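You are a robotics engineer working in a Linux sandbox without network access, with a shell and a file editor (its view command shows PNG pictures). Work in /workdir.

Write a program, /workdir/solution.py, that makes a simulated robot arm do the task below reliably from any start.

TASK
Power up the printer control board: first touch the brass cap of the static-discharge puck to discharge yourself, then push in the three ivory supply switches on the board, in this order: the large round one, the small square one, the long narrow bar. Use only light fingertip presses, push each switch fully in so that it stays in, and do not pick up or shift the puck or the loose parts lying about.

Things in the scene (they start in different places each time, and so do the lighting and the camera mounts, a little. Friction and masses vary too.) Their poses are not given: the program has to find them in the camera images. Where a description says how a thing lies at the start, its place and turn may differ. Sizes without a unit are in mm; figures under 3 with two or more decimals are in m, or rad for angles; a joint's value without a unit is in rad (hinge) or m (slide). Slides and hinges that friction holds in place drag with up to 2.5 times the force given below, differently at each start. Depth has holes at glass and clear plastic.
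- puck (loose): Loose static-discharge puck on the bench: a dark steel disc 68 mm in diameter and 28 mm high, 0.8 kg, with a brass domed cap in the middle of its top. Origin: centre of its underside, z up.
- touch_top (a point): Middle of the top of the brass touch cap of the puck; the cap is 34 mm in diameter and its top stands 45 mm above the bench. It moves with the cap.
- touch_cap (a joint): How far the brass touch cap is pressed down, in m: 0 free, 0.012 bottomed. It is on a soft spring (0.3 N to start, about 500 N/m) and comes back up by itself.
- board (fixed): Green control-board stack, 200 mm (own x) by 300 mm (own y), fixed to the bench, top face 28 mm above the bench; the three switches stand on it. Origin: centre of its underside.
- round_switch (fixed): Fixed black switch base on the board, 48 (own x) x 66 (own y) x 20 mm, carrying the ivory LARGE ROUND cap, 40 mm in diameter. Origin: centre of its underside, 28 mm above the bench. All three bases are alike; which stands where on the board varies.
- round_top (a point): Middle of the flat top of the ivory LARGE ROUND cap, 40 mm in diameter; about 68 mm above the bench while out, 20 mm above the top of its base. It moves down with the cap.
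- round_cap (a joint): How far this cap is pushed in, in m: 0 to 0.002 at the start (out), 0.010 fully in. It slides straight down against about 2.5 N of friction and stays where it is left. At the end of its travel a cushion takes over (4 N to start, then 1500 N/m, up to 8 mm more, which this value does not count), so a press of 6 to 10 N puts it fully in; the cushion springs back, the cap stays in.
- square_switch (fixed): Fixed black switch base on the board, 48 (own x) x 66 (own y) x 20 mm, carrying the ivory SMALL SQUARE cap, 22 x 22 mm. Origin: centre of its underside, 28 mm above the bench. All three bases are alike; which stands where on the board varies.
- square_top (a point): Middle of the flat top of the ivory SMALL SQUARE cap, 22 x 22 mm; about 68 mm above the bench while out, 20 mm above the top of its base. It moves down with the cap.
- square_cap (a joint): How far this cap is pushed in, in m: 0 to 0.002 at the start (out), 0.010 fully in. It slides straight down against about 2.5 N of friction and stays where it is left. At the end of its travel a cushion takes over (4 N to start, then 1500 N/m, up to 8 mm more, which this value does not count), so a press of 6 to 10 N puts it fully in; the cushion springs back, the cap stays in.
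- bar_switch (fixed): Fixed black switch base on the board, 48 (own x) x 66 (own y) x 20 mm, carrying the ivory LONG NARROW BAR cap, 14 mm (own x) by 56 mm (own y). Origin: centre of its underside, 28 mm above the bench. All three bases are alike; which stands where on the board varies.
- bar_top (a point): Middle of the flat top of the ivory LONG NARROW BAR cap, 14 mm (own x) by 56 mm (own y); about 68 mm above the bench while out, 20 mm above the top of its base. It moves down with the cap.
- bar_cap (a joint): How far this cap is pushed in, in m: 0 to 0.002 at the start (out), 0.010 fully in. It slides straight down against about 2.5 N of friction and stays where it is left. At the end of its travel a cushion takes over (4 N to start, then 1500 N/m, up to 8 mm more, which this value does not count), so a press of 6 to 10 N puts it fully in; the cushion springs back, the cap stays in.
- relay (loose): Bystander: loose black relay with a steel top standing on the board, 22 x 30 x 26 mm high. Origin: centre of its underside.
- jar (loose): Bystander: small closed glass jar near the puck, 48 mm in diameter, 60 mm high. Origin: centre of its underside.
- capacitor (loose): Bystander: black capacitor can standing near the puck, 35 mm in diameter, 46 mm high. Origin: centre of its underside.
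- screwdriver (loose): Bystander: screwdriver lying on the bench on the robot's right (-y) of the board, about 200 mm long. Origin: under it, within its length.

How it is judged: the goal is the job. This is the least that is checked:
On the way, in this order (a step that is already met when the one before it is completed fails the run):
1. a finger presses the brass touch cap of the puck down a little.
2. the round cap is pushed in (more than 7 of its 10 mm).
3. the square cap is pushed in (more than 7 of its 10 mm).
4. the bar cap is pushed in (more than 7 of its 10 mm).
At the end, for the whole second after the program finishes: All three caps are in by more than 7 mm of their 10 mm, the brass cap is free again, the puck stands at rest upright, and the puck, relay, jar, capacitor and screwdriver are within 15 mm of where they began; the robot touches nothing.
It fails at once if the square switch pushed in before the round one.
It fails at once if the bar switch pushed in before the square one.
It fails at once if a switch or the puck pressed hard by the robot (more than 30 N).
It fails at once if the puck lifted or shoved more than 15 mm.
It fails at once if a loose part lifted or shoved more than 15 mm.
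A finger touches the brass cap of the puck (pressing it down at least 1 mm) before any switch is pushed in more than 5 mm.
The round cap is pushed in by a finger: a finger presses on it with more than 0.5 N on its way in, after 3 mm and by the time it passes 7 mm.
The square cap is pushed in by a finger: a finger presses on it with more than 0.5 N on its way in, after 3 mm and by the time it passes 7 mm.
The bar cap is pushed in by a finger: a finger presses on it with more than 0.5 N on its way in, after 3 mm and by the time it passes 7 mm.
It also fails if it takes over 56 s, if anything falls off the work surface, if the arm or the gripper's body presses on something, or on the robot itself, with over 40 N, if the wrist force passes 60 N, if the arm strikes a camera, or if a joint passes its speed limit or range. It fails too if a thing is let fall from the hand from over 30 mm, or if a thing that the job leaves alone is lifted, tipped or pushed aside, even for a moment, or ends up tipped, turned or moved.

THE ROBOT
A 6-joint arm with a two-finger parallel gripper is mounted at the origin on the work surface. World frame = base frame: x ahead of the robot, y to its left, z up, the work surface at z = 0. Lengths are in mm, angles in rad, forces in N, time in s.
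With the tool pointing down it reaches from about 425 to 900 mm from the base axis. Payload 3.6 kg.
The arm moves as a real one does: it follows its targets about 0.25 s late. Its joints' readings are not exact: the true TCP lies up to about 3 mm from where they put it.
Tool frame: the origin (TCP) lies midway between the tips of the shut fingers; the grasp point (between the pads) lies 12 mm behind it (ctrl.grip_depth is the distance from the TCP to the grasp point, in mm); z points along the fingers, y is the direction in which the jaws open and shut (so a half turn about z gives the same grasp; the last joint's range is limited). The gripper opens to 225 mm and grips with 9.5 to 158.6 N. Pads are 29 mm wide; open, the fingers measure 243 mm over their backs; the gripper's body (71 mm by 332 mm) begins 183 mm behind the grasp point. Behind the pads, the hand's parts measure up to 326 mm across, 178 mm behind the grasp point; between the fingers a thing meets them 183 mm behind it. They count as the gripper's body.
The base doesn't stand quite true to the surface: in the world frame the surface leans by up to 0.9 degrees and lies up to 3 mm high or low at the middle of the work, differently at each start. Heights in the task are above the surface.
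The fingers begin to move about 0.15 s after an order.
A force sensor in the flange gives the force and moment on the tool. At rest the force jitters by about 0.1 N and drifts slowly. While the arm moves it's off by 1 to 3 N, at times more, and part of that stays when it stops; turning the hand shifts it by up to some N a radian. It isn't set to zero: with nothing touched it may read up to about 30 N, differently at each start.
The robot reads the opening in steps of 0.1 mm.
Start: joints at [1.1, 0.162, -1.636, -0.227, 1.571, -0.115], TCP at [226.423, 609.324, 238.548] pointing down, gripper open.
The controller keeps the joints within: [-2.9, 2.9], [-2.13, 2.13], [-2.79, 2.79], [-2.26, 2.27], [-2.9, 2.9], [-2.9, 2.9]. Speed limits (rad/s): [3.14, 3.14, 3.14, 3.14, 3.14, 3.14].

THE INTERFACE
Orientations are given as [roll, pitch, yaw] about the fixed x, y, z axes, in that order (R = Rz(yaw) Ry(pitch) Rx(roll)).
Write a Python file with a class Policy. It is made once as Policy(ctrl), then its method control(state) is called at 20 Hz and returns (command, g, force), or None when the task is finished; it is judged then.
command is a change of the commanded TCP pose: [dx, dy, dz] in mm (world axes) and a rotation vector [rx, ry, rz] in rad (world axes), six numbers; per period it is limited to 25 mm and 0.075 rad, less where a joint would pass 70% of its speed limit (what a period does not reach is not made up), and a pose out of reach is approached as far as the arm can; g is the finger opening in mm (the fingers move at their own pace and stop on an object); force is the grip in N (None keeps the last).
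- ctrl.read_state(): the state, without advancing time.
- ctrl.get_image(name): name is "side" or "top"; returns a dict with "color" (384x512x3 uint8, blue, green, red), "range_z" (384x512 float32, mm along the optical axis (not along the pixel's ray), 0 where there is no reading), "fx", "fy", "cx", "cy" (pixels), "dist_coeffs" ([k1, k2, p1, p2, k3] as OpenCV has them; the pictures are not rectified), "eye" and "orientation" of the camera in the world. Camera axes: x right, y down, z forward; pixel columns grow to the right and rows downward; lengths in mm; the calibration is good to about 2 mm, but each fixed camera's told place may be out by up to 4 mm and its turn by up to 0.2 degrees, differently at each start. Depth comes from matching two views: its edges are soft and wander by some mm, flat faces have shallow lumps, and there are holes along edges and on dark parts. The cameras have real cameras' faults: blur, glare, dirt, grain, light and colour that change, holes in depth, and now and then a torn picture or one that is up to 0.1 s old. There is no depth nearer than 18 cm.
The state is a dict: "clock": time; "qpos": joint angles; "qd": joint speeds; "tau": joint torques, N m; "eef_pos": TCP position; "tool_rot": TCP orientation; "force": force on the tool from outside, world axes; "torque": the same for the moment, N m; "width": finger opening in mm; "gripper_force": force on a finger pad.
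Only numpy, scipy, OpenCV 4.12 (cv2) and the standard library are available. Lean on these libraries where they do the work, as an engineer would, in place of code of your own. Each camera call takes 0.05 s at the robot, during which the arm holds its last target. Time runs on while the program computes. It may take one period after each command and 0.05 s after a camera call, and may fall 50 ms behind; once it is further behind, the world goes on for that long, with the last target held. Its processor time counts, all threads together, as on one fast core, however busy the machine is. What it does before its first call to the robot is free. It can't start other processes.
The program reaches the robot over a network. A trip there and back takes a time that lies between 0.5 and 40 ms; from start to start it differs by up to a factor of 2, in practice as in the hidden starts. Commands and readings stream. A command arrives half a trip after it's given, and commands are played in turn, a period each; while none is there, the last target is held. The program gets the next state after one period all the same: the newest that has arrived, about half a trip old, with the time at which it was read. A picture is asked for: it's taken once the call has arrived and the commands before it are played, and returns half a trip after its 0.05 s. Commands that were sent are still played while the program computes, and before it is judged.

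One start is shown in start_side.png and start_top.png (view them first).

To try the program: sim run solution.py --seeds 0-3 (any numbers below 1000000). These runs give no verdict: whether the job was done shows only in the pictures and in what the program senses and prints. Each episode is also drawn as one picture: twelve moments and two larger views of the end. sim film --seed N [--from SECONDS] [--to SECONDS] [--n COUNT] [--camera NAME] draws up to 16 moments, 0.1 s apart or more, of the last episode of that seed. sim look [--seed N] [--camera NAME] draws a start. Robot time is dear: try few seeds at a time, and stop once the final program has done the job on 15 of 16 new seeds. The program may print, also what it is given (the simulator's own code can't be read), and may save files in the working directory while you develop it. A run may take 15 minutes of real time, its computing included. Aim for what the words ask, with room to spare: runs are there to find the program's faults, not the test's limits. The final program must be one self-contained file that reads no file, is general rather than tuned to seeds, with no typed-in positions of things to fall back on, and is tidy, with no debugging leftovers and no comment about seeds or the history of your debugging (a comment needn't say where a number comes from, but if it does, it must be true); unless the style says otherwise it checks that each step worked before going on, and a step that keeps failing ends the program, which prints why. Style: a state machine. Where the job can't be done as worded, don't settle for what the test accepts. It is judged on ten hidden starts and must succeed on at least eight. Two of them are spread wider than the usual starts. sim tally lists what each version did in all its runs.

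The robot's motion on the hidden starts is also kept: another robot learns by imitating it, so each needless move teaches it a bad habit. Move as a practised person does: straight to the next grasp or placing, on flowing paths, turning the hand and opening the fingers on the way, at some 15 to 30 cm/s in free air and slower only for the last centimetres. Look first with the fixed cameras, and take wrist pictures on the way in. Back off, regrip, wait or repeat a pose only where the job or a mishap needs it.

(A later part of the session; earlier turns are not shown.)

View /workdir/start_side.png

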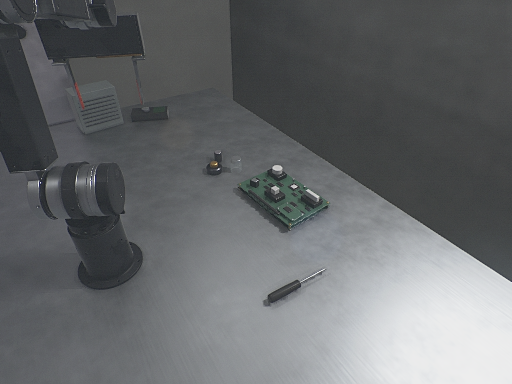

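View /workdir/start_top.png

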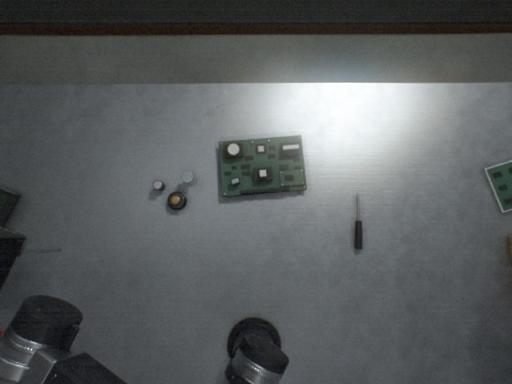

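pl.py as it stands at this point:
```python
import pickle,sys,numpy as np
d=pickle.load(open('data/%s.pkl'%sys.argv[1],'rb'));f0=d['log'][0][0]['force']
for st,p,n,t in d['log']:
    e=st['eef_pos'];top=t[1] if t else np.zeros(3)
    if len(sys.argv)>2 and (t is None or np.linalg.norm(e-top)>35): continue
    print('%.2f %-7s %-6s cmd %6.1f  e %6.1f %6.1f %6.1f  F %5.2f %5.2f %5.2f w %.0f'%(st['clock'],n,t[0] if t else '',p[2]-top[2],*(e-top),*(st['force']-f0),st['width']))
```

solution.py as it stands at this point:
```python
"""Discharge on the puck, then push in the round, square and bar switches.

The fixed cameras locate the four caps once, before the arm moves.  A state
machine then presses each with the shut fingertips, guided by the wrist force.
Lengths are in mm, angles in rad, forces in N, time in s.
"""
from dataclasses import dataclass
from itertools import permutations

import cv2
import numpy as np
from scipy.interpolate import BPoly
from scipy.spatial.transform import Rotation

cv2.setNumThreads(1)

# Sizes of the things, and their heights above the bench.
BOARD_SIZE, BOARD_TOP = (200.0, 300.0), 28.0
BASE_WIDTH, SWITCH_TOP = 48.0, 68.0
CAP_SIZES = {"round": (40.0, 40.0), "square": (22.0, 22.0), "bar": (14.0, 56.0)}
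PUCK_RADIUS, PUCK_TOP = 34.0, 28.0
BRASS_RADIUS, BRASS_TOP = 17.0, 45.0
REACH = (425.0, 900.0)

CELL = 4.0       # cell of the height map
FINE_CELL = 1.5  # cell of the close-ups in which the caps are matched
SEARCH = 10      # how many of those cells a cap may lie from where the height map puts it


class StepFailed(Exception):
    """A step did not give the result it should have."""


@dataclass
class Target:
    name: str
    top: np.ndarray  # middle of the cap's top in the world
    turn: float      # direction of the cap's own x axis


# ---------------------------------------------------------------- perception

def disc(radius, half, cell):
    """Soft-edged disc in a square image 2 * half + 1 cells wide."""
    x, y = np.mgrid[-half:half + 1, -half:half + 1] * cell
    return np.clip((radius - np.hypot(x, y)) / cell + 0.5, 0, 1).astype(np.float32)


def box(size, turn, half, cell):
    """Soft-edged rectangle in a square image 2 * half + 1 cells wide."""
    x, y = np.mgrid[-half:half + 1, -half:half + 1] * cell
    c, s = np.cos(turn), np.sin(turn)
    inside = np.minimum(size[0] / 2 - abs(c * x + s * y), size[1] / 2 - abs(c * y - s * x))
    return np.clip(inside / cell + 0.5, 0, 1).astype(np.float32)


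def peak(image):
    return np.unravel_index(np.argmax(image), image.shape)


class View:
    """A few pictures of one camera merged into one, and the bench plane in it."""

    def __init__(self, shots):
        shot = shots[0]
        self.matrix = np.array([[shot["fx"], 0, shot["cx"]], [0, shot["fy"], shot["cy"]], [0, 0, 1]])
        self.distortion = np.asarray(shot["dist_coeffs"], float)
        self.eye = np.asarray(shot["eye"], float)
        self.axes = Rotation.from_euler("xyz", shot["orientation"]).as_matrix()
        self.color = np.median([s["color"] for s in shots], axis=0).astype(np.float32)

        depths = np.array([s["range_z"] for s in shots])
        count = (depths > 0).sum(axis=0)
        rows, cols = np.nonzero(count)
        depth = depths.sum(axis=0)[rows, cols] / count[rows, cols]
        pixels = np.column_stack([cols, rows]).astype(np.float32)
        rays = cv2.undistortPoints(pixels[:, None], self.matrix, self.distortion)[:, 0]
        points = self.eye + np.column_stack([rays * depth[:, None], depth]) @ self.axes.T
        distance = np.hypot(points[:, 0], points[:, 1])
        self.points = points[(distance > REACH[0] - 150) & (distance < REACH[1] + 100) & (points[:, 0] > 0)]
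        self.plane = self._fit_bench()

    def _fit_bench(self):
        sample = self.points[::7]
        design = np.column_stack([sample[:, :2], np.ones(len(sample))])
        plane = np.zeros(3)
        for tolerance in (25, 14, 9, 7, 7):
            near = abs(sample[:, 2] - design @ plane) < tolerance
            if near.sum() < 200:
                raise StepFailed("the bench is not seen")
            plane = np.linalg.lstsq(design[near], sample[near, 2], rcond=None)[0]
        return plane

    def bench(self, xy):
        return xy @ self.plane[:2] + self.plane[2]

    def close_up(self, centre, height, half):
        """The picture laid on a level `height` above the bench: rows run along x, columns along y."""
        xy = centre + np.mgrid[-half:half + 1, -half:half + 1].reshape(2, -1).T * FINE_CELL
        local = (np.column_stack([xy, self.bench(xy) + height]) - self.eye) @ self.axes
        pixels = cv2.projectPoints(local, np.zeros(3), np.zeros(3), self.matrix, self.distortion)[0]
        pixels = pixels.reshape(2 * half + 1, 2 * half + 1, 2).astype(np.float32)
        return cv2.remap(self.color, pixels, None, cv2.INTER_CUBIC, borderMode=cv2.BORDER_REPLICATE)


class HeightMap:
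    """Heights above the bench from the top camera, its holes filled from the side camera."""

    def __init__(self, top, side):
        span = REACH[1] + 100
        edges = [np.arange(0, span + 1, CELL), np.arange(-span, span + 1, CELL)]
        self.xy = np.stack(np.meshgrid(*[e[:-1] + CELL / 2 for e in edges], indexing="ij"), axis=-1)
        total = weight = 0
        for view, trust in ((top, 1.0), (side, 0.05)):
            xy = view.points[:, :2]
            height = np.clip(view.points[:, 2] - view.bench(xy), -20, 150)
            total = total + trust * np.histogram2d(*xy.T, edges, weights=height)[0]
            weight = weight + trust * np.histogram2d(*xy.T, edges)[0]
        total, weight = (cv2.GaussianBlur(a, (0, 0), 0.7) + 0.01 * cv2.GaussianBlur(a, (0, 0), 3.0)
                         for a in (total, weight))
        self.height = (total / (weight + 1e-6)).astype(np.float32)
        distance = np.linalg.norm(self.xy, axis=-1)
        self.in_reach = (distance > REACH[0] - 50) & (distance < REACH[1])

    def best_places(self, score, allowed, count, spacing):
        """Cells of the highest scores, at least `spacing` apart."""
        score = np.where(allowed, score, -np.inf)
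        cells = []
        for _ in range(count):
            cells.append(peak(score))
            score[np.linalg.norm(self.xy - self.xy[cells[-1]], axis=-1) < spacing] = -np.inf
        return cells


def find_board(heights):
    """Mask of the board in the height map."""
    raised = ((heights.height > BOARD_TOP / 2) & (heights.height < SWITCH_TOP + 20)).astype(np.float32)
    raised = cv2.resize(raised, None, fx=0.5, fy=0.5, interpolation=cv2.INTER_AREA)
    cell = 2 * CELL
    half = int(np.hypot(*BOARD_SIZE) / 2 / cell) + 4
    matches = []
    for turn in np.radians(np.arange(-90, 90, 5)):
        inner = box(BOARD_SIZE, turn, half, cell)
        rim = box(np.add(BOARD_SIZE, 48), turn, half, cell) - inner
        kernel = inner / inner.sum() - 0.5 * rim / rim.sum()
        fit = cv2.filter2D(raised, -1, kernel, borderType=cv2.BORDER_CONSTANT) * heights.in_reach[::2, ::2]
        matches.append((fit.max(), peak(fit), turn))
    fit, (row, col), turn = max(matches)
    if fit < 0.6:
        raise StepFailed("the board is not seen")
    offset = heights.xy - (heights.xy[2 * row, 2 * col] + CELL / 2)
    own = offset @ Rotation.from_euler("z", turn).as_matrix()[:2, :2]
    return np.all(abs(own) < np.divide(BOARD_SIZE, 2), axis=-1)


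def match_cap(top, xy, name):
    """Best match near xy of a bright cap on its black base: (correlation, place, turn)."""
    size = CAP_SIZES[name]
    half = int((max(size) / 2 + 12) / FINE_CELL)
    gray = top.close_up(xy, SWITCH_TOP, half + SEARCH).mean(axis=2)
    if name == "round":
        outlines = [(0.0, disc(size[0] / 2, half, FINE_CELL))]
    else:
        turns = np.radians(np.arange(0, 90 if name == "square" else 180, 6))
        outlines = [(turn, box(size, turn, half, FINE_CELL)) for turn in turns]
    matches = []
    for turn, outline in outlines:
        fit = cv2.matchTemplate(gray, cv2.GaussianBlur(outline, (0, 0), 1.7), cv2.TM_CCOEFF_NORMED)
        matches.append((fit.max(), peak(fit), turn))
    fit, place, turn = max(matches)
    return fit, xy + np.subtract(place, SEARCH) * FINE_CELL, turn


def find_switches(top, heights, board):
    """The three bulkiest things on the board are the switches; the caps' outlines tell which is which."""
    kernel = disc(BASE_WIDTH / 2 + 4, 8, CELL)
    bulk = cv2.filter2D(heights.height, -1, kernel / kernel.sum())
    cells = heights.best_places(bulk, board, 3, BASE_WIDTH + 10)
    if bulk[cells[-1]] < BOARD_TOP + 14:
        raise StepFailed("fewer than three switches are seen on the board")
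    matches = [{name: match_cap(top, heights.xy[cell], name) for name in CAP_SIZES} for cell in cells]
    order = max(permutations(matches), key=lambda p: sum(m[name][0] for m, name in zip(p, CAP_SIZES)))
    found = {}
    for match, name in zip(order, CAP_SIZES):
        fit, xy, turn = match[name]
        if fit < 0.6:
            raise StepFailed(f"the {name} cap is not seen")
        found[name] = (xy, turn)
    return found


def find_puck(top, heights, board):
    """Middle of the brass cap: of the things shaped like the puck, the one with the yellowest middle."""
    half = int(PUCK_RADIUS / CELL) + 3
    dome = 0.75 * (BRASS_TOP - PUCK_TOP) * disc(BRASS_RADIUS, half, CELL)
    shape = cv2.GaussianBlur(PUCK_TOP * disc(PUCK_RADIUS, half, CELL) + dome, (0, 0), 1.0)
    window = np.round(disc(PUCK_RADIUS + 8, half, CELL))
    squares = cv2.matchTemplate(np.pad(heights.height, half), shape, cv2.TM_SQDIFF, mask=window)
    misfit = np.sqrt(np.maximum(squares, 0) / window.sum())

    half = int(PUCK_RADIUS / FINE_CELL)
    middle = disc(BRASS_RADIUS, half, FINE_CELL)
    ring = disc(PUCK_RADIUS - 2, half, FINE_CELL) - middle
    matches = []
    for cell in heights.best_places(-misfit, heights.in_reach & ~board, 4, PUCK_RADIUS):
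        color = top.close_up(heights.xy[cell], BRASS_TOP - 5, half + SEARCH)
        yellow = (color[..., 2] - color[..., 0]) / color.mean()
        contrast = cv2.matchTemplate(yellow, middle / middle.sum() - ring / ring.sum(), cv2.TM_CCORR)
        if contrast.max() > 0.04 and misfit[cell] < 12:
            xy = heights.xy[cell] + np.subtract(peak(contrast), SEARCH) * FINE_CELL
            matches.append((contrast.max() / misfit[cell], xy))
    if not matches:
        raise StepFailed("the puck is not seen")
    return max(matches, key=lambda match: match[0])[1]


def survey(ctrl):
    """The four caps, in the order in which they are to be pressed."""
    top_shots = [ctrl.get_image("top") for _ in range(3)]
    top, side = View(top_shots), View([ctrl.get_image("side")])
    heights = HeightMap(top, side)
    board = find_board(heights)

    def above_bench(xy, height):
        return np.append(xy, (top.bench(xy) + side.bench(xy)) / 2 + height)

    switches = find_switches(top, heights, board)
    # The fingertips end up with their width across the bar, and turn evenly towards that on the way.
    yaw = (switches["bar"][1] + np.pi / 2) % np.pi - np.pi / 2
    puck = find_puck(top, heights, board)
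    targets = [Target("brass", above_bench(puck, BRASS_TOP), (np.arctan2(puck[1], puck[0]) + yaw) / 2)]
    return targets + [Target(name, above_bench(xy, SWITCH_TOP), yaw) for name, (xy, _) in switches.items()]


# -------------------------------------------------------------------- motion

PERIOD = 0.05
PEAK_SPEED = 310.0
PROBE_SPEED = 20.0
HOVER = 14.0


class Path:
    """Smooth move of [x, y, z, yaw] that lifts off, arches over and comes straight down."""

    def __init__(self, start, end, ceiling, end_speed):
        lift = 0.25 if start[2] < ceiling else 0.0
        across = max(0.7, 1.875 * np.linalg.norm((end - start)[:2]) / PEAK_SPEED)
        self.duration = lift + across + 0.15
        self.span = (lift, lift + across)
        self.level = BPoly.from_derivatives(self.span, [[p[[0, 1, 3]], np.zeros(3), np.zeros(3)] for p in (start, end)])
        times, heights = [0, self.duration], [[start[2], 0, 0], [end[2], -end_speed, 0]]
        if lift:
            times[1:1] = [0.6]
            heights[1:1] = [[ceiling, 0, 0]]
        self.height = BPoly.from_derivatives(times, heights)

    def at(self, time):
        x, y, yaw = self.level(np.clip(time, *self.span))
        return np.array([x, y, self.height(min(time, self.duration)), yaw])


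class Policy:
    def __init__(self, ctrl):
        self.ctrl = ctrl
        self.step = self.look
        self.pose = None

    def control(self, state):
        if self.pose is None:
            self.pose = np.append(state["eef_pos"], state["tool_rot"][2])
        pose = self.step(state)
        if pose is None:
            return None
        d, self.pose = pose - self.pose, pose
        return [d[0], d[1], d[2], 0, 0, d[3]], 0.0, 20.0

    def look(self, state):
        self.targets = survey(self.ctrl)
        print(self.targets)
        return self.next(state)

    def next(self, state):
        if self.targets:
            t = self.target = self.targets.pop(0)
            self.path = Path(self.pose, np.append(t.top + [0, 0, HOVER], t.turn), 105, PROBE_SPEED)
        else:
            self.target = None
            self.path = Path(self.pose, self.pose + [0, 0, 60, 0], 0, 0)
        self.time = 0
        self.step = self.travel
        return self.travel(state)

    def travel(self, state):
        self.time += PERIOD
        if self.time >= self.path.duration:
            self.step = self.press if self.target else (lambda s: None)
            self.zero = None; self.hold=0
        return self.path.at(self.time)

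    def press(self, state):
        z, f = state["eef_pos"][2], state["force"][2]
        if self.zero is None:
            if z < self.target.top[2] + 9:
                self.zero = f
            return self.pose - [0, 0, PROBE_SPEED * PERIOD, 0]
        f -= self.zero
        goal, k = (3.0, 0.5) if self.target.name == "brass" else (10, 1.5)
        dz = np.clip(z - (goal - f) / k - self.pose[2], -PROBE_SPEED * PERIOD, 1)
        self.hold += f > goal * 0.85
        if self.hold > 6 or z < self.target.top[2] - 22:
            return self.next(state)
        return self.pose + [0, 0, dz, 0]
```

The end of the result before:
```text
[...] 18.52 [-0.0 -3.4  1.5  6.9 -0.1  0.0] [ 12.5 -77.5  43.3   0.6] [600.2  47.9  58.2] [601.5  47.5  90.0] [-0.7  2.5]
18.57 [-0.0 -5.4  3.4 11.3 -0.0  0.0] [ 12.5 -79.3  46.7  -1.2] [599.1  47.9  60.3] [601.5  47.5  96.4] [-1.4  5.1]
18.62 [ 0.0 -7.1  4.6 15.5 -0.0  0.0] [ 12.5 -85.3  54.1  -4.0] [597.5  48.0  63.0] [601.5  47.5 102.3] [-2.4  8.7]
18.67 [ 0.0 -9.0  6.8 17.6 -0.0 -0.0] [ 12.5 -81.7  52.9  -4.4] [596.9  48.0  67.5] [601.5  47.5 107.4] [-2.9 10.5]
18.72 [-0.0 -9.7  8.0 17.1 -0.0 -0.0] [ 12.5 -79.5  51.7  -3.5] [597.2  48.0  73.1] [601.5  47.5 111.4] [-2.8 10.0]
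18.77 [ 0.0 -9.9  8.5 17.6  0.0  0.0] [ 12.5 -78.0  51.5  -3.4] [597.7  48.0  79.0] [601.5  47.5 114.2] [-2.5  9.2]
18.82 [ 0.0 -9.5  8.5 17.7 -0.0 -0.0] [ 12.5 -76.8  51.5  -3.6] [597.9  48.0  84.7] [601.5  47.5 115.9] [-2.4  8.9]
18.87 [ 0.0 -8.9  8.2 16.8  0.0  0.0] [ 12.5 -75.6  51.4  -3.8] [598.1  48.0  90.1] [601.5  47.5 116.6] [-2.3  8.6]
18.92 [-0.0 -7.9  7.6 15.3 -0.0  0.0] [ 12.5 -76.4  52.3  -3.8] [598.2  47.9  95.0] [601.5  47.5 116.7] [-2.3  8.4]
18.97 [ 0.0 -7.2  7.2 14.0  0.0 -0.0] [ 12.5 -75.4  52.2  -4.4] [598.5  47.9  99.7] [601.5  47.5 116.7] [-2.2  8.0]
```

```bash
cd /workdir; python3 - <<'E'
s=open('solution.py').read()
s=s[:s.index('# -------------------------------------------------------------------- motion')]
def rep(a,b):
    global s
    assert s.count(a)==1,a
    s=s.replace(a,b)
rep('''        depths = np.array([s["range_z"] for s in shots])
        count = (depths > 0).sum(axis=0)
        rows, cols = np.nonzero(count)
        depth = depths.sum(axis=0)[rows, cols] / count[rows, cols]
''','''        depths = np.median([s["range_z"] for s in shots], axis=0)
        rows, cols = np.nonzero(depths)
        depth = depths[rows, cols]
''')
rep('''    turn: float      # direction of the cap's own x axis
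''','''    yaw: float       # of the hand while it presses
''')
rep('''        if contrast.max() > 0.04 and misfit[cell] < 12:
            xy = heights.xy[cell] + np.subtract(peak(contrast), SEARCH) * FINE_CELL
            matches.append((contrast.max() / misfit[cell], xy))
''','''        if contrast.max() > 0.08 and misfit[cell] < 15:
            xy = heights.xy[cell] + np.subtract(peak(contrast), SEARCH) * FINE_CELL
            matches.append((contrast.max() / misfit[cell], xy))
        elif misfit[cell] < 7:  # dirt or glare hides the colour, but the shape is clear
            matches.append((0.08 / misfit[cell], heights.xy[cell]))
''')
rep('''        if fit < 0.6:
            raise StepFailed(f"the {name}''','''        if fit < 0.7:
            raise StepFailed(f"the {name}''')
rep('''    # The fingertips end up with their width across the bar, and turn evenly towards that on the way.
''','''    # The width of the fingertips is to lie across the bar; at the puck the hand is part of the way there.
''')
s+='''# -------------------------------------------------------------------- motion

PERIOD = 0.05
PEAK_SPEED, PEAK_TURN_SPEED = 310.0, 1.0
FINGER_SPEED = 130.0  # how fast the opening shrinks
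HOVER = 12.0          # the slow descent begins this far above a cap
CLEARANCE = 30.0      # moves arch this far above the switches, which are the tallest things
LIFT_LEAD = 4.0       # outward lead that cancels the inward slip of the tip when the joints reverse
TOUCH_FORCE = 1.2
MAX_TRIES = 3


@dataclass(frozen=True)
class Press:
    speed: float       # of the descent
    stiffness: float   # of the cap's spring, N/mm
    aim_force: float   # the hand's target never leads by more than would give this force
    done_force: float  # the press ends here
    max_force: float   # more than this means that something hard was met
    min_travel: float  # the cap must have given way by this much
    max_depth: float   # the hand goes no further below the cap's top


BRASS_PRESS = Press(speed=20.0, stiffness=0.5, aim_force=3.2, done_force=2.2, max_force=7.0,
                    min_travel=1.0, max_depth=16.0)
SWITCH_PRESS = Press(speed=25.0, stiffness=1.5, aim_force=11.5, done_force=8.5, max_force=16.0,
                     min_travel=8.0, max_depth=25.0)


class Path:
    """Smooth move of [x, y, z, yaw].  Given `arch`, it lifts off to that height as it sets out."""

    def __init__(self, start, end, arch=None, end_speed=0.0, min_time=0.6):
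        change = end - start
        # A minimum-jerk move peaks at 1.875 times its mean speed.
        across = max(min_time, 1.875 * np.linalg.norm(change[:3]) / PEAK_SPEED,
                     1.875 * abs(change[3]) / PEAK_TURN_SPEED)
        self.delay = 0.0 if arch is None else 0.25
        self.duration = self.delay + across + 0.1
        self.level = BPoly.from_derivatives([self.delay, self.delay + across],
                                            [[p, np.zeros(4), np.zeros(4)] for p in (start, end)])
        knots = {0.0: [start[2], 0, 0], self.duration: [end[2], -end_speed, 0]}
        if arch is not None:
            knots[0.55] = [arch, 0, 0]
        self.height = BPoly.from_derivatives(*zip(*sorted(knots.items())))
        self.min_radius = min(REACH[0] + 10, np.hypot(*start[:2]), np.hypot(*end[:2]))

    def at(self, time):
        pose = self.level(np.clip(time, *self.level.x))
        pose[2] = self.height(min(time, self.duration))
        radius = np.hypot(*pose[:2])
        lead = LIFT_LEAD * np.interp(time, [0, 0.2, 0.35, 0.7], [0, 1, 1, 0]) if self.delay else 0.0
        pose[:2] *= (max(radius, self.min_radius) + lead) / radius
        return pose


class Policy:
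    """look -> (travel -> descend -> press) for each cap -> leave -> done.

    Each state is a method that takes the robot's state and returns the pose to command.
    After a failed step the arm withdraws from the cameras' view, looks again and retries.
    """

    def __init__(self, ctrl):
        self.ctrl = ctrl
        self.state = self.look
        self.home = self.pose = None  # [x, y, z, yaw]: at the start, and as last commanded
        self.targets = []
        self.index = 0                # of the cap now to be pressed
        self.tries = 0
        self.path, self.time = None, 0.0
        self.trace = []               # (height, vertical force) all the way down to the cap
        self.touched_at = -np.inf     # highest first touch on this cap

    def control(self, robot):
        if self.pose is None:
            self.home = self.pose = np.append(robot["eef_pos"], robot["tool_rot"][2])
        try:
            pose = self.state(robot)
        except StepFailed as failure:
            pose = self.recover(failure)
        if pose is None:
            return None
        (dx, dy, dz, turn), self.pose = pose - self.pose, pose
        return [dx, dy, dz, 0.0, 0.0, turn], 0.0, 20.0

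    # States

    def look(self, robot):
        self.targets = survey(self.ctrl)
        return self.head_for_cap(arch=None, min_time=robot["width"] / FINGER_SPEED + 0.6)

    def travel(self, robot):
        if self.time >= self.path.duration - PERIOD:
            if robot["width"] > 5:
                raise StepFailed("the fingers did not shut")
            self.trace = []
            self.state = self.descend
        return self.follow()

    def descend(self, robot):
        """Go down slowly until the fingertips feel the cap."""
        if self.feel(robot)[-1] > TOUCH_FORCE:
            self.state = self.press
        elif robot["eef_pos"][2] < self.target.top[2] - 12:
            raise StepFailed(f"the {self.target.name} cap was not felt")
        return self.lower_towards(self.target.top[2] - 16)

    def press(self, robot):
        """Push on until the cap's spring or cushion pushes back, then check that the cap gave way."""
        forces, z = self.feel(robot), robot["eef_pos"][2]
        if forces[-1] < self.spec.done_force:
            if len(self.trace) * PERIOD > 6:
                raise StepFailed(f"the {self.target.name} cap did not push back")
            lead = (self.spec.aim_force - forces[-1]) / self.spec.stiffness
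            return self.lower_towards(max(z - lead, self.target.top[2] - self.spec.max_depth))

        last_free = np.flatnonzero(forces < 0.7 * TOUCH_FORCE)[-1]
        self.touched_at = max(self.touched_at, self.trace[last_free][0])
        travel = self.touched_at - z
        if travel < self.spec.min_travel:
            raise StepFailed(f"the {self.target.name} cap gave way by only {travel:.1f} mm")
        print(f"{self.target.name} cap pressed: {forces[-1]:.1f} N after {travel:.1f} mm")
        self.index, self.tries, self.touched_at = self.index + 1, 0, -np.inf
        if self.index == len(self.targets):
            return self.lift_clear()
        return self.head_for_cap(arch=self.safe_height)

    def withdraw(self, robot):
        if self.has_arrived(robot):
            self.state = self.look
        return self.follow()

    def leave(self, robot):
        if self.has_arrived(robot):
            self.state = self.done
        return self.follow()

    def done(self, robot):
        return None

    # Transitions

    def begin(self, state, path):
        self.state, self.path, self.time = state, path, 0.0
        return self.follow()

    def head_for_cap(self, **path_options):
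        hover = np.append(self.target.top + [0, 0, HOVER], self.target.yaw)
        return self.begin(self.travel, Path(self.pose, hover, end_speed=self.spec.speed, **path_options))

    def lift_clear(self):
        above = self.pose.copy()
        above[2] = self.safe_height
        return self.begin(self.leave, Path(self.pose, above, arch=self.safe_height, min_time=0.3))

    def recover(self, failure):
        self.tries += 1
        giving_up = self.tries >= MAX_TRIES
        print(f"{'giving up' if giving_up else 'trying again'}: {failure}")
        if self.state == self.look:
            return None if giving_up else self.pose
        if giving_up:
            return self.lift_clear()
        return self.begin(self.withdraw, Path(self.pose, self.home, arch=self.safe_height))

    # Helpers

    @property
    def target(self):
        return self.targets[self.index]

    @property
    def spec(self):
        return BRASS_PRESS if self.target.name == "brass" else SWITCH_PRESS

    @property
    def safe_height(self):
        return max(target.top[2] for target in self.targets) + CLEARANCE

    def follow(self):
        self.time += PERIOD
        return self.path.at(self.time)

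    def has_arrived(self, robot):
        near = np.linalg.norm(robot["eef_pos"] - self.pose[:3]) < 8
        return self.time > self.path.duration + (0.0 if near else 1.0)

    def lower_towards(self, z):
        most = self.spec.speed * PERIOD
        return self.pose + [0, 0, np.clip(z - self.pose[2], -most, most), 0]

    def feel(self, robot):
        """Smoothed contact forces so far.  The sensor is zeroed on the stretch just above the cap."""
        self.trace.append((robot["eef_pos"][2], robot["force"][2]))
        heights, readings = np.transpose(self.trace)
        in_air = max(1, np.count_nonzero(heights > self.target.top[2] + 5))
        forces = readings - np.median(readings[:in_air])
        if forces[-1] > self.spec.max_force:
            raise StepFailed(f"something hard was met at the {self.target.name} cap")
        return np.convolve(forces, np.ones(3) / 3)[:len(forces)]
'''
open('solution.py','w').write(s)
E
cat > tail.txt <<'E'

import pickle, os
_P = Policy
class _C:
    def __init__(s,c): s.c=c; s.d={'top':[],'side':[]}
    def get_image(s,n):
        i=s.c.get_image(n); s.d[n].append(i); return i
    def __getattr__(s,a): return getattr(s.c,a)
class Policy(_P):
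    def __init__(s,c):
        super().__init__(_C(c)); s.log=[]
    def control(s,st):
        r=super().control(st)
        t=s.target if s.index<len(s.targets) else None
        s.log.append((st,s.pose.copy(),s.state.__name__,(t.name,t.top.copy()) if t else None))
        if r is None:
            d=s.ctrl.d; d['log']=s.log; d['end']={k:[s.ctrl.c.get_image(k) for _ in range(3)] for k in('side','top')}
            n='data/r%d.pkl'%int(abs(d['top'][0]['eye'][0])*1000); pickle.dump(d,open(n,'wb')); print(n)
        return r
E
cat > st.py <<'E'
import pickle,sys,numpy as np
np.set_printoptions(precision=1,suppress=True,linewidth=200,floatmode='fixed')
for f in sys.argv[1:]:
    L=pickle.load(open(f,'rb'))['log'];print(f)
    E=np.array([l[0]['eef_pos'] for l in L]);F=np.array([l[0]['force'] for l in L]);S=[l[2] for l in L]
    for i in range(1,len(L)):
        if S[i]=='descend' and S[i-1]!='descend': a=i;name,top=L[i][3]
        if S[i]=='press' and S[i-1]!='press': b=i
        if S[i-1]=='press' and S[i]!='press':
            air=[k for k in range(a+1,b) if E[k,2]>top[2]+5];z0=np.median(F[air],0);k=i+np.argmin(E[i:i+12,2])
            up=k+np.argmax(E[k:,2]>E[k,2]+4);rad=E[k,:2]/np.hypot(*E[k,:2])
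            print(' %-6s touch z %5.1f xy'%(name,E[b,2]-top[2]),E[b,:2]-top[:2],'low %5.1f'%(E[k,2]-top[2]),'Fz peak %.1f'%(F[b:k+5,2]-z0[2]).max(),'lat %.1f'%np.linalg.norm((F[b:up]-z0)[:,:2],axis=1).max(),'air n %d sd %.2f late bias %.2f'%(len(air),F[air,2].std(),F[b-9:b-4,2].mean()-z0[2]),'t %.1f+%.1f'%((b-a)*.05,(i-b)*.05),'drift',(E[k:up+1,:2]-E[k,:2])[-5:]@rad)
E
cat solution.py tail.txt > dev.py; sim run dev.py --seeds 1-3; python3 st.py data/r*.pkl
```

```text
seed 1: ran (17.54 s, 0.27 s of it while the program computed)
  peaks (forces smoothed over 0.04 s; joint_speed as a share of its limit): {'wrist_N': 13.24, 'joint_speed': 0.15}
  printed:
    brass cap pressed: 2.5 N after 3.9 mm
    round cap pressed: 8.9 N after 14.0 mm
    square cap pressed: 9.4 N after 14.0 mm
    bar cap pressed: 8.8 N after 13.2 mm
    data/r356560.pkl
seed 2: ran (17.97 s, 0.24 s of it while the program computed)
  peaks (forces smoothed over 0.04 s; joint_speed as a share of its limit): {'wrist_N': 12.45, 'joint_speed': 0.2}
  printed:
    brass cap pressed: 2.2 N after 3.9 mm
    round cap pressed: 9.0 N after 16.5 mm
    square cap pressed: 9.0 N after 12.5 mm
    bar cap pressed: 9.3 N after 12.9 mm
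    data/r347826.pkl
seed 3: ran (18.92 s, 0.24 s of it while the program computed)
  peaks (forces smoothed over 0.04 s; joint_speed as a share of its limit): {'wrist_N': 12.33, 'joint_speed': 0.2}
  printed:
    brass cap pressed: 2.5 N after 2.9 mm
    round cap pressed: 9.0 N after 13.1 mm
    square cap pressed: 8.7 N after 13.5 mm
    bar cap pressed: 8.5 N after 13.2 mm
    data/r346113.pkl
seed 1 drawn, picture: /workdir/pics/film_10_1.png
seed 2 drawn, picture: /workdir/pics/film_10_2.png
seed 3 drawn, picture: /workdir/pics/film_10_3.png
3 run
data/r346113.pkl
 brass  touch z  -3.6 xy [0.2 0.3] low  -7.7 Fz peak 4.5 lat 2.5 air n 13 sd 0.27 late bias 0.31 t 1.1+0.1 drift [ 0.0  0.0 -0.8 -1.4 -1.5]
 round  touch z  -2.4 xy [0.6 0.2] low -14.8 Fz peak 10.5 lat 6.8 air n 12 sd 0.60 late bias -0.02 t 0.9+0.8 drift [ 0.0  0.0 -0.2 -0.3 -0.7]
 square touch z  -2.6 xy [0.3 0.2] low -15.6 Fz peak 10.9 lat 6.9 air n 12 sd 0.58 late bias -0.41 t 0.9+0.9 drift [ 0.0 -0.3 -0.3 -0.5]
 bar    touch z  -2.6 xy [ 1.6 -0.4] low -14.5 Fz peak 9.3 lat 6.0 air n 14 sd 0.59 late bias 0.12 t 1.0+3.2 drift [ 0.0 -0.2 -0.4 -1.0 -2.1]
data/r347826.pkl
 brass  touch z  -4.6 xy [0.2 0.3] low  -8.8 Fz peak 4.0 lat 4.3 air n 13 sd 0.40 late bias 0.68 t 1.2+0.2 drift [ 0.0 -1.0 -1.2]
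 round  touch z  -2.6 xy [0.3 0.2] low -15.9 Fz peak 11.8 lat 6.9 air n 12 sd 0.64 late bias 0.07 t 0.9+1.2 drift [ 0.0 -0.3 -0.3 -0.5]
 square touch z  -4.5 xy [1.0 0.1] low -16.3 Fz peak 10.8 lat 7.7 air n 14 sd 0.54 late bias 0.62 t 1.0+0.9 drift [ 0.0  0.0 -0.2 -0.4 -1.1]
 bar    touch z  -4.9 xy [0.4 0.1] low -16.3 Fz peak 11.4 lat 6.8 air n 12 sd 0.52 late bias 0.05 t 1.0+0.6 drift [ 0.0 -0.0 -0.2 -0.4 -0.6]
data/r356560.pkl
 brass  touch z  -0.5 xy [0.4 0.4] low  -4.7 Fz peak 5.9 lat 2.8 air n 13 sd 0.58 late bias 0.29 t 1.0+0.1 drift [ 0.0 -0.8 -0.8]
 round  touch z   1.6 xy [0.8 0.1] low -11.8 Fz peak 10.7 lat 7.0 air n 12 sd 0.54 late bias 0.26 t 0.8+0.9 drift [ 0.0 -0.1 -0.2 -0.4 -1.5]
 square touch z   1.3 xy [0.3 0.2] low -12.3 Fz peak 11.8 lat 7.5 air n 12 sd 0.52 late bias 0.04 t 0.8+0.8 drift [ 0.0 -0.2 -0.3 -0.3]
 bar    touch z   1.4 xy [0.3 0.3] low -11.1 Fz peak 10.3 lat 6.6 air n 12 sd 0.56 late bias 0.08 t 0.8+1.0 drift [ 0.0 -0.0 -0.0]
```

```bash
cd /workdir; python3 pl.py r346113 x | grep -E "bar" | tail -75 | awk 'NR%2'; python3 pl.py r356560 | sed -n 68,100p;python3 pl.py r346113 | sed -n 70,100p
```

```bash
cd /workdir; sim film --seed 3 --from 3.5 --to 17 --n 16 --camera side
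```

```text
12.75 descend bar    cmd    3.2  e   -3.3    2.1    9.1  F  0.11 -1.91 -0.85 w 0
12.85 descend bar    cmd    0.8  e   -1.3    1.1    7.8  F -0.05 -1.25 -0.85 w 0
12.95 descend bar    cmd   -1.8  e    0.6    0.1    6.8  F  1.12 -1.14 -1.27 w 0
13.05 descend bar    cmd   -4.2  e    2.4   -0.8    5.9  F  0.05 -0.90 -0.85 w 0
13.15 descend bar    cmd   -6.8  e    3.4   -1.2    4.2  F  0.88 -1.69 -0.18 w 0
13.25 descend bar    cmd   -9.2  e    2.2   -0.7    0.5  F -0.34 -1.86 -0.89 w 0
13.35 press   bar    cmd  -11.8  e    1.6   -0.4   -2.6  F  0.27 -1.24  4.67 w 0
13.45 press   bar    cmd   -9.2  e    1.6   -0.4   -5.0  F  0.12 -0.82  5.51 w 0
13.55 press   bar    cmd  -10.9  e    1.6   -0.4   -7.0  F  1.41 -0.36  4.24 w 0
13.65 press   bar    cmd  -11.8  e    1.7   -0.4   -7.5  F  1.83  0.07  4.54 w 0
13.75 press   bar    cmd  -11.9  e    1.7   -0.4   -8.1  F  0.24 -0.69  5.41 w 0
13.85 press   bar    cmd  -12.5  e    1.7   -0.4   -8.9  F  1.05 -0.84  5.01 w 0
13.95 press   bar    cmd  -13.3  e    1.7   -0.4   -9.5  F  1.03  0.24  5.19 w 0
14.05 press   bar    cmd  -13.6  e    1.7   -0.4  -10.0  F  0.71  0.31  5.34 w 0
14.15 press   bar    cmd  -14.3  e    1.7   -0.4  -10.6  F  0.73  0.41  4.98 w 0
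14.25 press   bar    cmd  -15.0  e    1.7   -0.4  -11.1  F  1.08  0.58  4.86 w 0
14.35 press   bar    cmd  -15.6  e    1.7   -0.4  -11.7  F  1.64 -0.05  4.71 w 0
14.45 press   bar    cmd  -16.4  e    1.7   -0.4  -12.4  F  1.21  0.07  4.56 w 0
14.55 press   bar    cmd  -16.8  e    1.7   -0.4  -13.0  F  0.34  0.61  5.48 w 0
14.65 press   bar    cmd  -16.8  e    1.7   -0.4  -13.6  F -0.35  0.66  6.18 w 0
14.75 press   bar    cmd  -16.8  e    1.8   -0.5  -14.1  F -0.69  1.82  6.75 w 0
14.85 press   bar    cmd  -16.7  e    1.8   -0.5  -14.3  F -0.91  1.31  7.49 w 0
14.95 press   bar    cmd  -16.6  e    1.8   -0.4  -14.4  F -0.72  1.63  7.48 w 0
15.05 press   bar    cmd  -16.6  e    1.8   -0.5  -14.5  F -1.01  1.11  7.49 w 0
15.15 press   bar    cmd  -16.5  e    1.8   -0.4  -14.5  F -0.79  1.60  7.57 w 0
15.25 press   bar    cmd  -16.6  e    1.8   -0.5  -14.5  F -0.94  1.74  7.64 w 0
15.35 press   bar    cmd  -16.5  e    1.8   -0.5  -14.5  F -0.92  1.39  7.39 w 0
15.45 press   bar    cmd  -16.6  e    1.8   -0.4  -14.5  F -1.04  1.51  7.52 w 0
15.55 press   bar    cmd  -16.6  e    1.8   -0.5  -14.5  F -0.83  1.51  7.32 w 0
15.65 press   bar    cmd  -16.7  e    1.8   -0.4  -14.5  F -0.62  1.56  7.47 w 0
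15.75 press   bar    cmd  -16.6  e    1.8   -0.5  -14.5  F -0.68  1.42  7.52 w 0
15.85 press   bar    cmd  -16.5  e    1.8   -0.4  -14.5  F -0.88  1.59  7.67 w 0
15.95 press   bar    cmd  -16.5  e    1.8   -0.4  -14.5  F -0.86  1.51  7.62 w 0
16.05 press   bar    cmd  -16.6  e    1.8   -0.4  -14.5  F -0.62  1.36  7.42 w 0
16.15 press   bar    cmd  -16.6  e    1.8   -0.5  -14.5  F -0.50  1.57  7.56 w 0
16.25 press   bar    cmd  -16.5  e    1.8   -0.5  -14.5  F -0.74  1.47  7.52 w 0
16.35 press   bar    cmd  -16.5  e    1.8   -0.5  -14.5  F -0.56  1.59  7.52 w 0
16.45 press   bar    cmd  -16.5  e    1.8   -0.5  -14.5  F -0.70  1.43  7.74 w 0
3.83 descend brass  cmd    7.0  e    3.0    1.7   15.8  F -2.83  0.36 -0.94 w 0
3.88 descend brass  cmd    6.0  e    3.5    1.8   15.3  F -2.53  0.69  0.96 w 0
3.92 descend brass  cmd    5.0  e    3.3    1.7   14.0  F -2.47 -0.16  0.84 w 0
3.98 descend brass  cmd    4.0  e    2.6    1.4   12.5  F -3.59 -0.15 -0.28 w 0
4.03 descend brass  cmd    3.0  e    2.0    1.1   11.0  F -4.29 -0.30 -0.19 w 0
4.08 descend brass  cmd    2.0  e    1.6    0.9    9.5  F -2.83  0.66 -0.53 w 0
4.12 descend brass  cmd    1.0  e    1.2    0.8    8.2  F -2.69 -0.68 -0.11 w 0
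4.17 descend brass  cmd    0.0  e    1.0    0.6    7.0  F -2.59 -0.20  0.50 w 0
4.22 descend brass  cmd   -1.0  e    0.8    0.6    5.9  F -2.52 -0.55 -0.40 w 0
4.28 descend brass  cmd   -2.0  e    0.6    0.5    4.7  F -2.47 -0.07  0.29 w 0
4.33 descend brass  cmd   -3.0  e    0.5    0.4    3.6  F -3.27  0.01  0.31 w 0
4.38 descend brass  cmd   -4.0  e    0.4    0.4    2.5  F -3.03  0.00  0.33 w 0
4.42 descend brass  cmd   -5.0  e    0.4    0.4    1.5  F -3.05 -1.24  0.61 w 0
4.47 descend brass  cmd   -6.0  e    0.4    0.4    0.5  F -2.94 -0.84  1.06 w 0
4.53 press   brass  cmd   -7.0  e    0.4    0.4   -0.5  F -2.26 -0.18  1.21 w 0
4.58 press   brass  cmd   -6.0  e    0.4    0.4   -1.5  F -2.17 -0.14  2.32 w 0
4.62 travel  round  cmd  -26.7  e -105.1  414.9  -23.5  F -3.02 -0.70  2.94 w 0
4.67 travel  round  cmd  -24.4  e -105.1  414.9  -24.5  F -3.40 -0.50  2.66 w 0
4.72 travel  round  cmd  -19.5  e -105.2  414.9  -25.2  F -3.52 -0.05  2.95 w 0
4.78 travel  round  cmd  -12.0  e -105.1  414.9  -25.6  F -3.36  0.34  4.11 w 0
4.83 travel  round  cmd   -2.7  e -105.2  414.8  -25.8  F -2.76  0.61  3.75 w 0
4.88 travel  round  cmd    7.2  e -105.2  414.8  -25.8  F -1.19  0.99  5.54 w 0
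4.92 travel  round  cmd   16.5  e -105.9  414.6  -25.8  F -0.05  0.76 -0.29 w 0
4.97 travel  round  cmd   24.0  e -106.6  414.3  -23.6  F -1.59 -0.33 -1.41 w 0
5.03 travel  round  cmd   28.9  e -106.6  414.3  -18.6  F -2.62 -0.37 -1.92 w 0
5.08 travel  round  cmd   31.1  e -106.2  414.5  -12.0  F -3.33 -0.15 -1.21 w 0
5.12 travel  round  cmd   31.5  e -105.7  414.7   -4.6  F -1.57 -0.52  0.89 w 0
5.17 travel  round  cmd   31.5  e -105.3  414.7    2.7  F -2.98 -0.47  1.09 w 0
5.22 travel  round  cmd   31.5  e -105.1  414.2    9.2  F -2.23  1.41  1.82 w 0
5.28 travel  round  cmd   31.5  e -105.0  413.2   14.4  F -1.98 -0.05  0.77 w 0
5.33 travel  round  cmd   31.5  e -104.7  411.7   18.7  F -3.67  0.60  1.67 w 0
5.38 travel  round  cmd   31.6  e -104.2  409.7   22.2  F -3.15  0.40  0.33 w 0
5.42 travel  round  cmd   31.6  e -103.6  407.0   24.9  F -3.94  0.05 -0.72 w 0
3.90 descend brass  cmd    1.0  e    0.1    0.3    7.3  F  0.29 -1.06 -0.27 w 0
3.95 descend brass  cmd    0.0  e    0.1    0.3    6.3  F  0.58 -0.56 -0.43 w 0
4.00 descend brass  cmd   -1.0  e    0.2    0.3    5.3  F  0.84 -1.04 -0.17 w 0
4.05 descend brass  cmd   -2.0  e    0.2    0.3    4.3  F -0.38 -1.32 -0.18 w 0
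4.10 descend brass  cmd   -3.0  e    0.1    0.3    3.3  F -0.42 -1.20  0.49 w 0
4.15 descend brass  cmd   -4.0  e    0.2    0.3    2.3  F  0.31 -1.56 -0.65 w 0
4.20 descend brass  cmd   -5.0  e    0.2    0.3    1.3  F  0.86 -1.00 -0.10 w 0
4.25 descend brass  cmd   -6.0  e    0.1    0.3    0.3  F  0.26 -0.95 -0.27 w 0
4.30 descend brass  cmd   -7.0  e    0.2    0.3   -0.7  F  0.25 -1.13  0.40 w 0
4.35 descend brass  cmd   -8.0  e    0.2    0.3   -1.6  F -1.00 -1.93  0.25 w 0
4.40 descend brass  cmd   -9.0  e    0.2    0.3   -2.6  F -0.76 -1.91  1.58 w 0
4.45 press   brass  cmd  -10.0  e    0.2    0.3   -3.6  F -1.10 -1.69  2.23 w 0
4.50 travel  round  cmd  -33.8  e -113.7  305.8  -28.8  F -1.19 -1.83  2.44 w 0
4.55 travel  round  cmd  -31.3  e -113.7  305.8  -29.8  F -0.85 -1.71  2.73 w 0
4.60 travel  round  cmd  -25.9  e -113.7  305.8  -30.7  F -0.82 -2.13  3.36 w 0
4.65 travel  round  cmd  -17.7  e -113.7  305.8  -31.6  F -2.07 -1.33  2.73 w 0
4.70 travel  round  cmd   -7.4  e -113.7  305.8  -32.0  F -0.55 -1.06  2.02 w 0
4.75 travel  round  cmd    3.5  e -113.7  305.8  -31.9  F  0.68 -0.75  4.09 w 0
4.80 travel  round  cmd   13.8  e -114.5  305.5  -31.7  F  1.88  0.48 -0.83 w 0
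4.85 travel  round  cmd   22.0  e -115.1  305.3  -28.8  F  1.27  0.08 -3.07 w 0
4.90 travel  round  cmd   27.4  e -115.1  305.3  -23.5  F -0.48 -0.73 -3.68 w 0
4.95 travel  round  cmd   29.9  e -114.9  305.4  -16.5  F -1.36 -0.84 -2.54 w 0
5.00 travel  round  cmd   30.3  e -114.4  305.6   -8.6  F  0.25 -0.70 -1.41 w 0
5.05 travel  round  cmd   30.3  e -113.9  305.3   -0.6  F  1.05 -0.94 -0.19 w 0
5.10 travel  round  cmd   30.3  e -113.4  304.5    6.4  F  0.12 -1.51  0.96 w 0
5.15 travel  round  cmd   30.3  e -113.0  303.0   12.0  F  0.10 -0.41  0.87 w 0
5.20 travel  round  cmd   30.3  e -112.6  300.7   16.1  F -0.79 -0.22 -0.16 w 0
5.25 travel  round  cmd   30.3  e -111.8  297.7   19.6  F -0.37 -0.80  0.21 w 0
5.30 travel  round  cmd   30.3  e -110.4  293.8   22.4  F  0.01  0.01 -0.32 w 0
5.35 travel  round  cmd   30.3  e -108.5  288.9   24.6  F  0.32  0.23 -0.05 w 0
5.40 travel  round  cmd   30.2  e -106.0  283.2   26.3  F -0.50  0.44  0.12 w 0
```

```text
picture: /workdir/pics/part_0_3.png
```

View /workdir/pics/part_0_3.png

```bash
cd /workdir; cat > ba.py <<'E'
import pickle,sys,numpy as np,cv2
from solution import *
rows=[]
for f in sys.argv[1:]:
    d=pickle.load(open(f,'rb'));a,b=View(d['side']),View(d['end']['side'])
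    T={}
    for l in d['log']:
        if l[3]:T[l[3][0]]=l[3][1]
    r=[];r2=[]
    for n,p in T.items():
        u=cv2.projectPoints(((p-[0,0,12]-a.eye)@a.axes)[None],np.zeros(3),np.zeros(3),a.matrix,a.distortion)[0].ravel()
        w=64 if n=='brass' else 30
        for v,q in((a,r),(b,r2)):
            c=cv2.getRectSubPix(v.color.astype('u1'),(w,30),tuple(map(float,np.round(u))));q.append(cv2.resize(c,None,fx=4,fy=4,interpolation=cv2.INTER_CUBIC))
    rows.append(np.pad(np.vstack([np.hstack(r),np.hstack(r2)]),((0,8),(0,8),(0,0))))
while len(rows)%2: rows.append(rows[0]*0)
cv2.imwrite('ba.png',np.vstack([np.hstack(rows[i:i+2]) for i in range(0,len(rows),2)]))
E
python3 ba.py data/r*.pkl
```

View /workdir/ba.png

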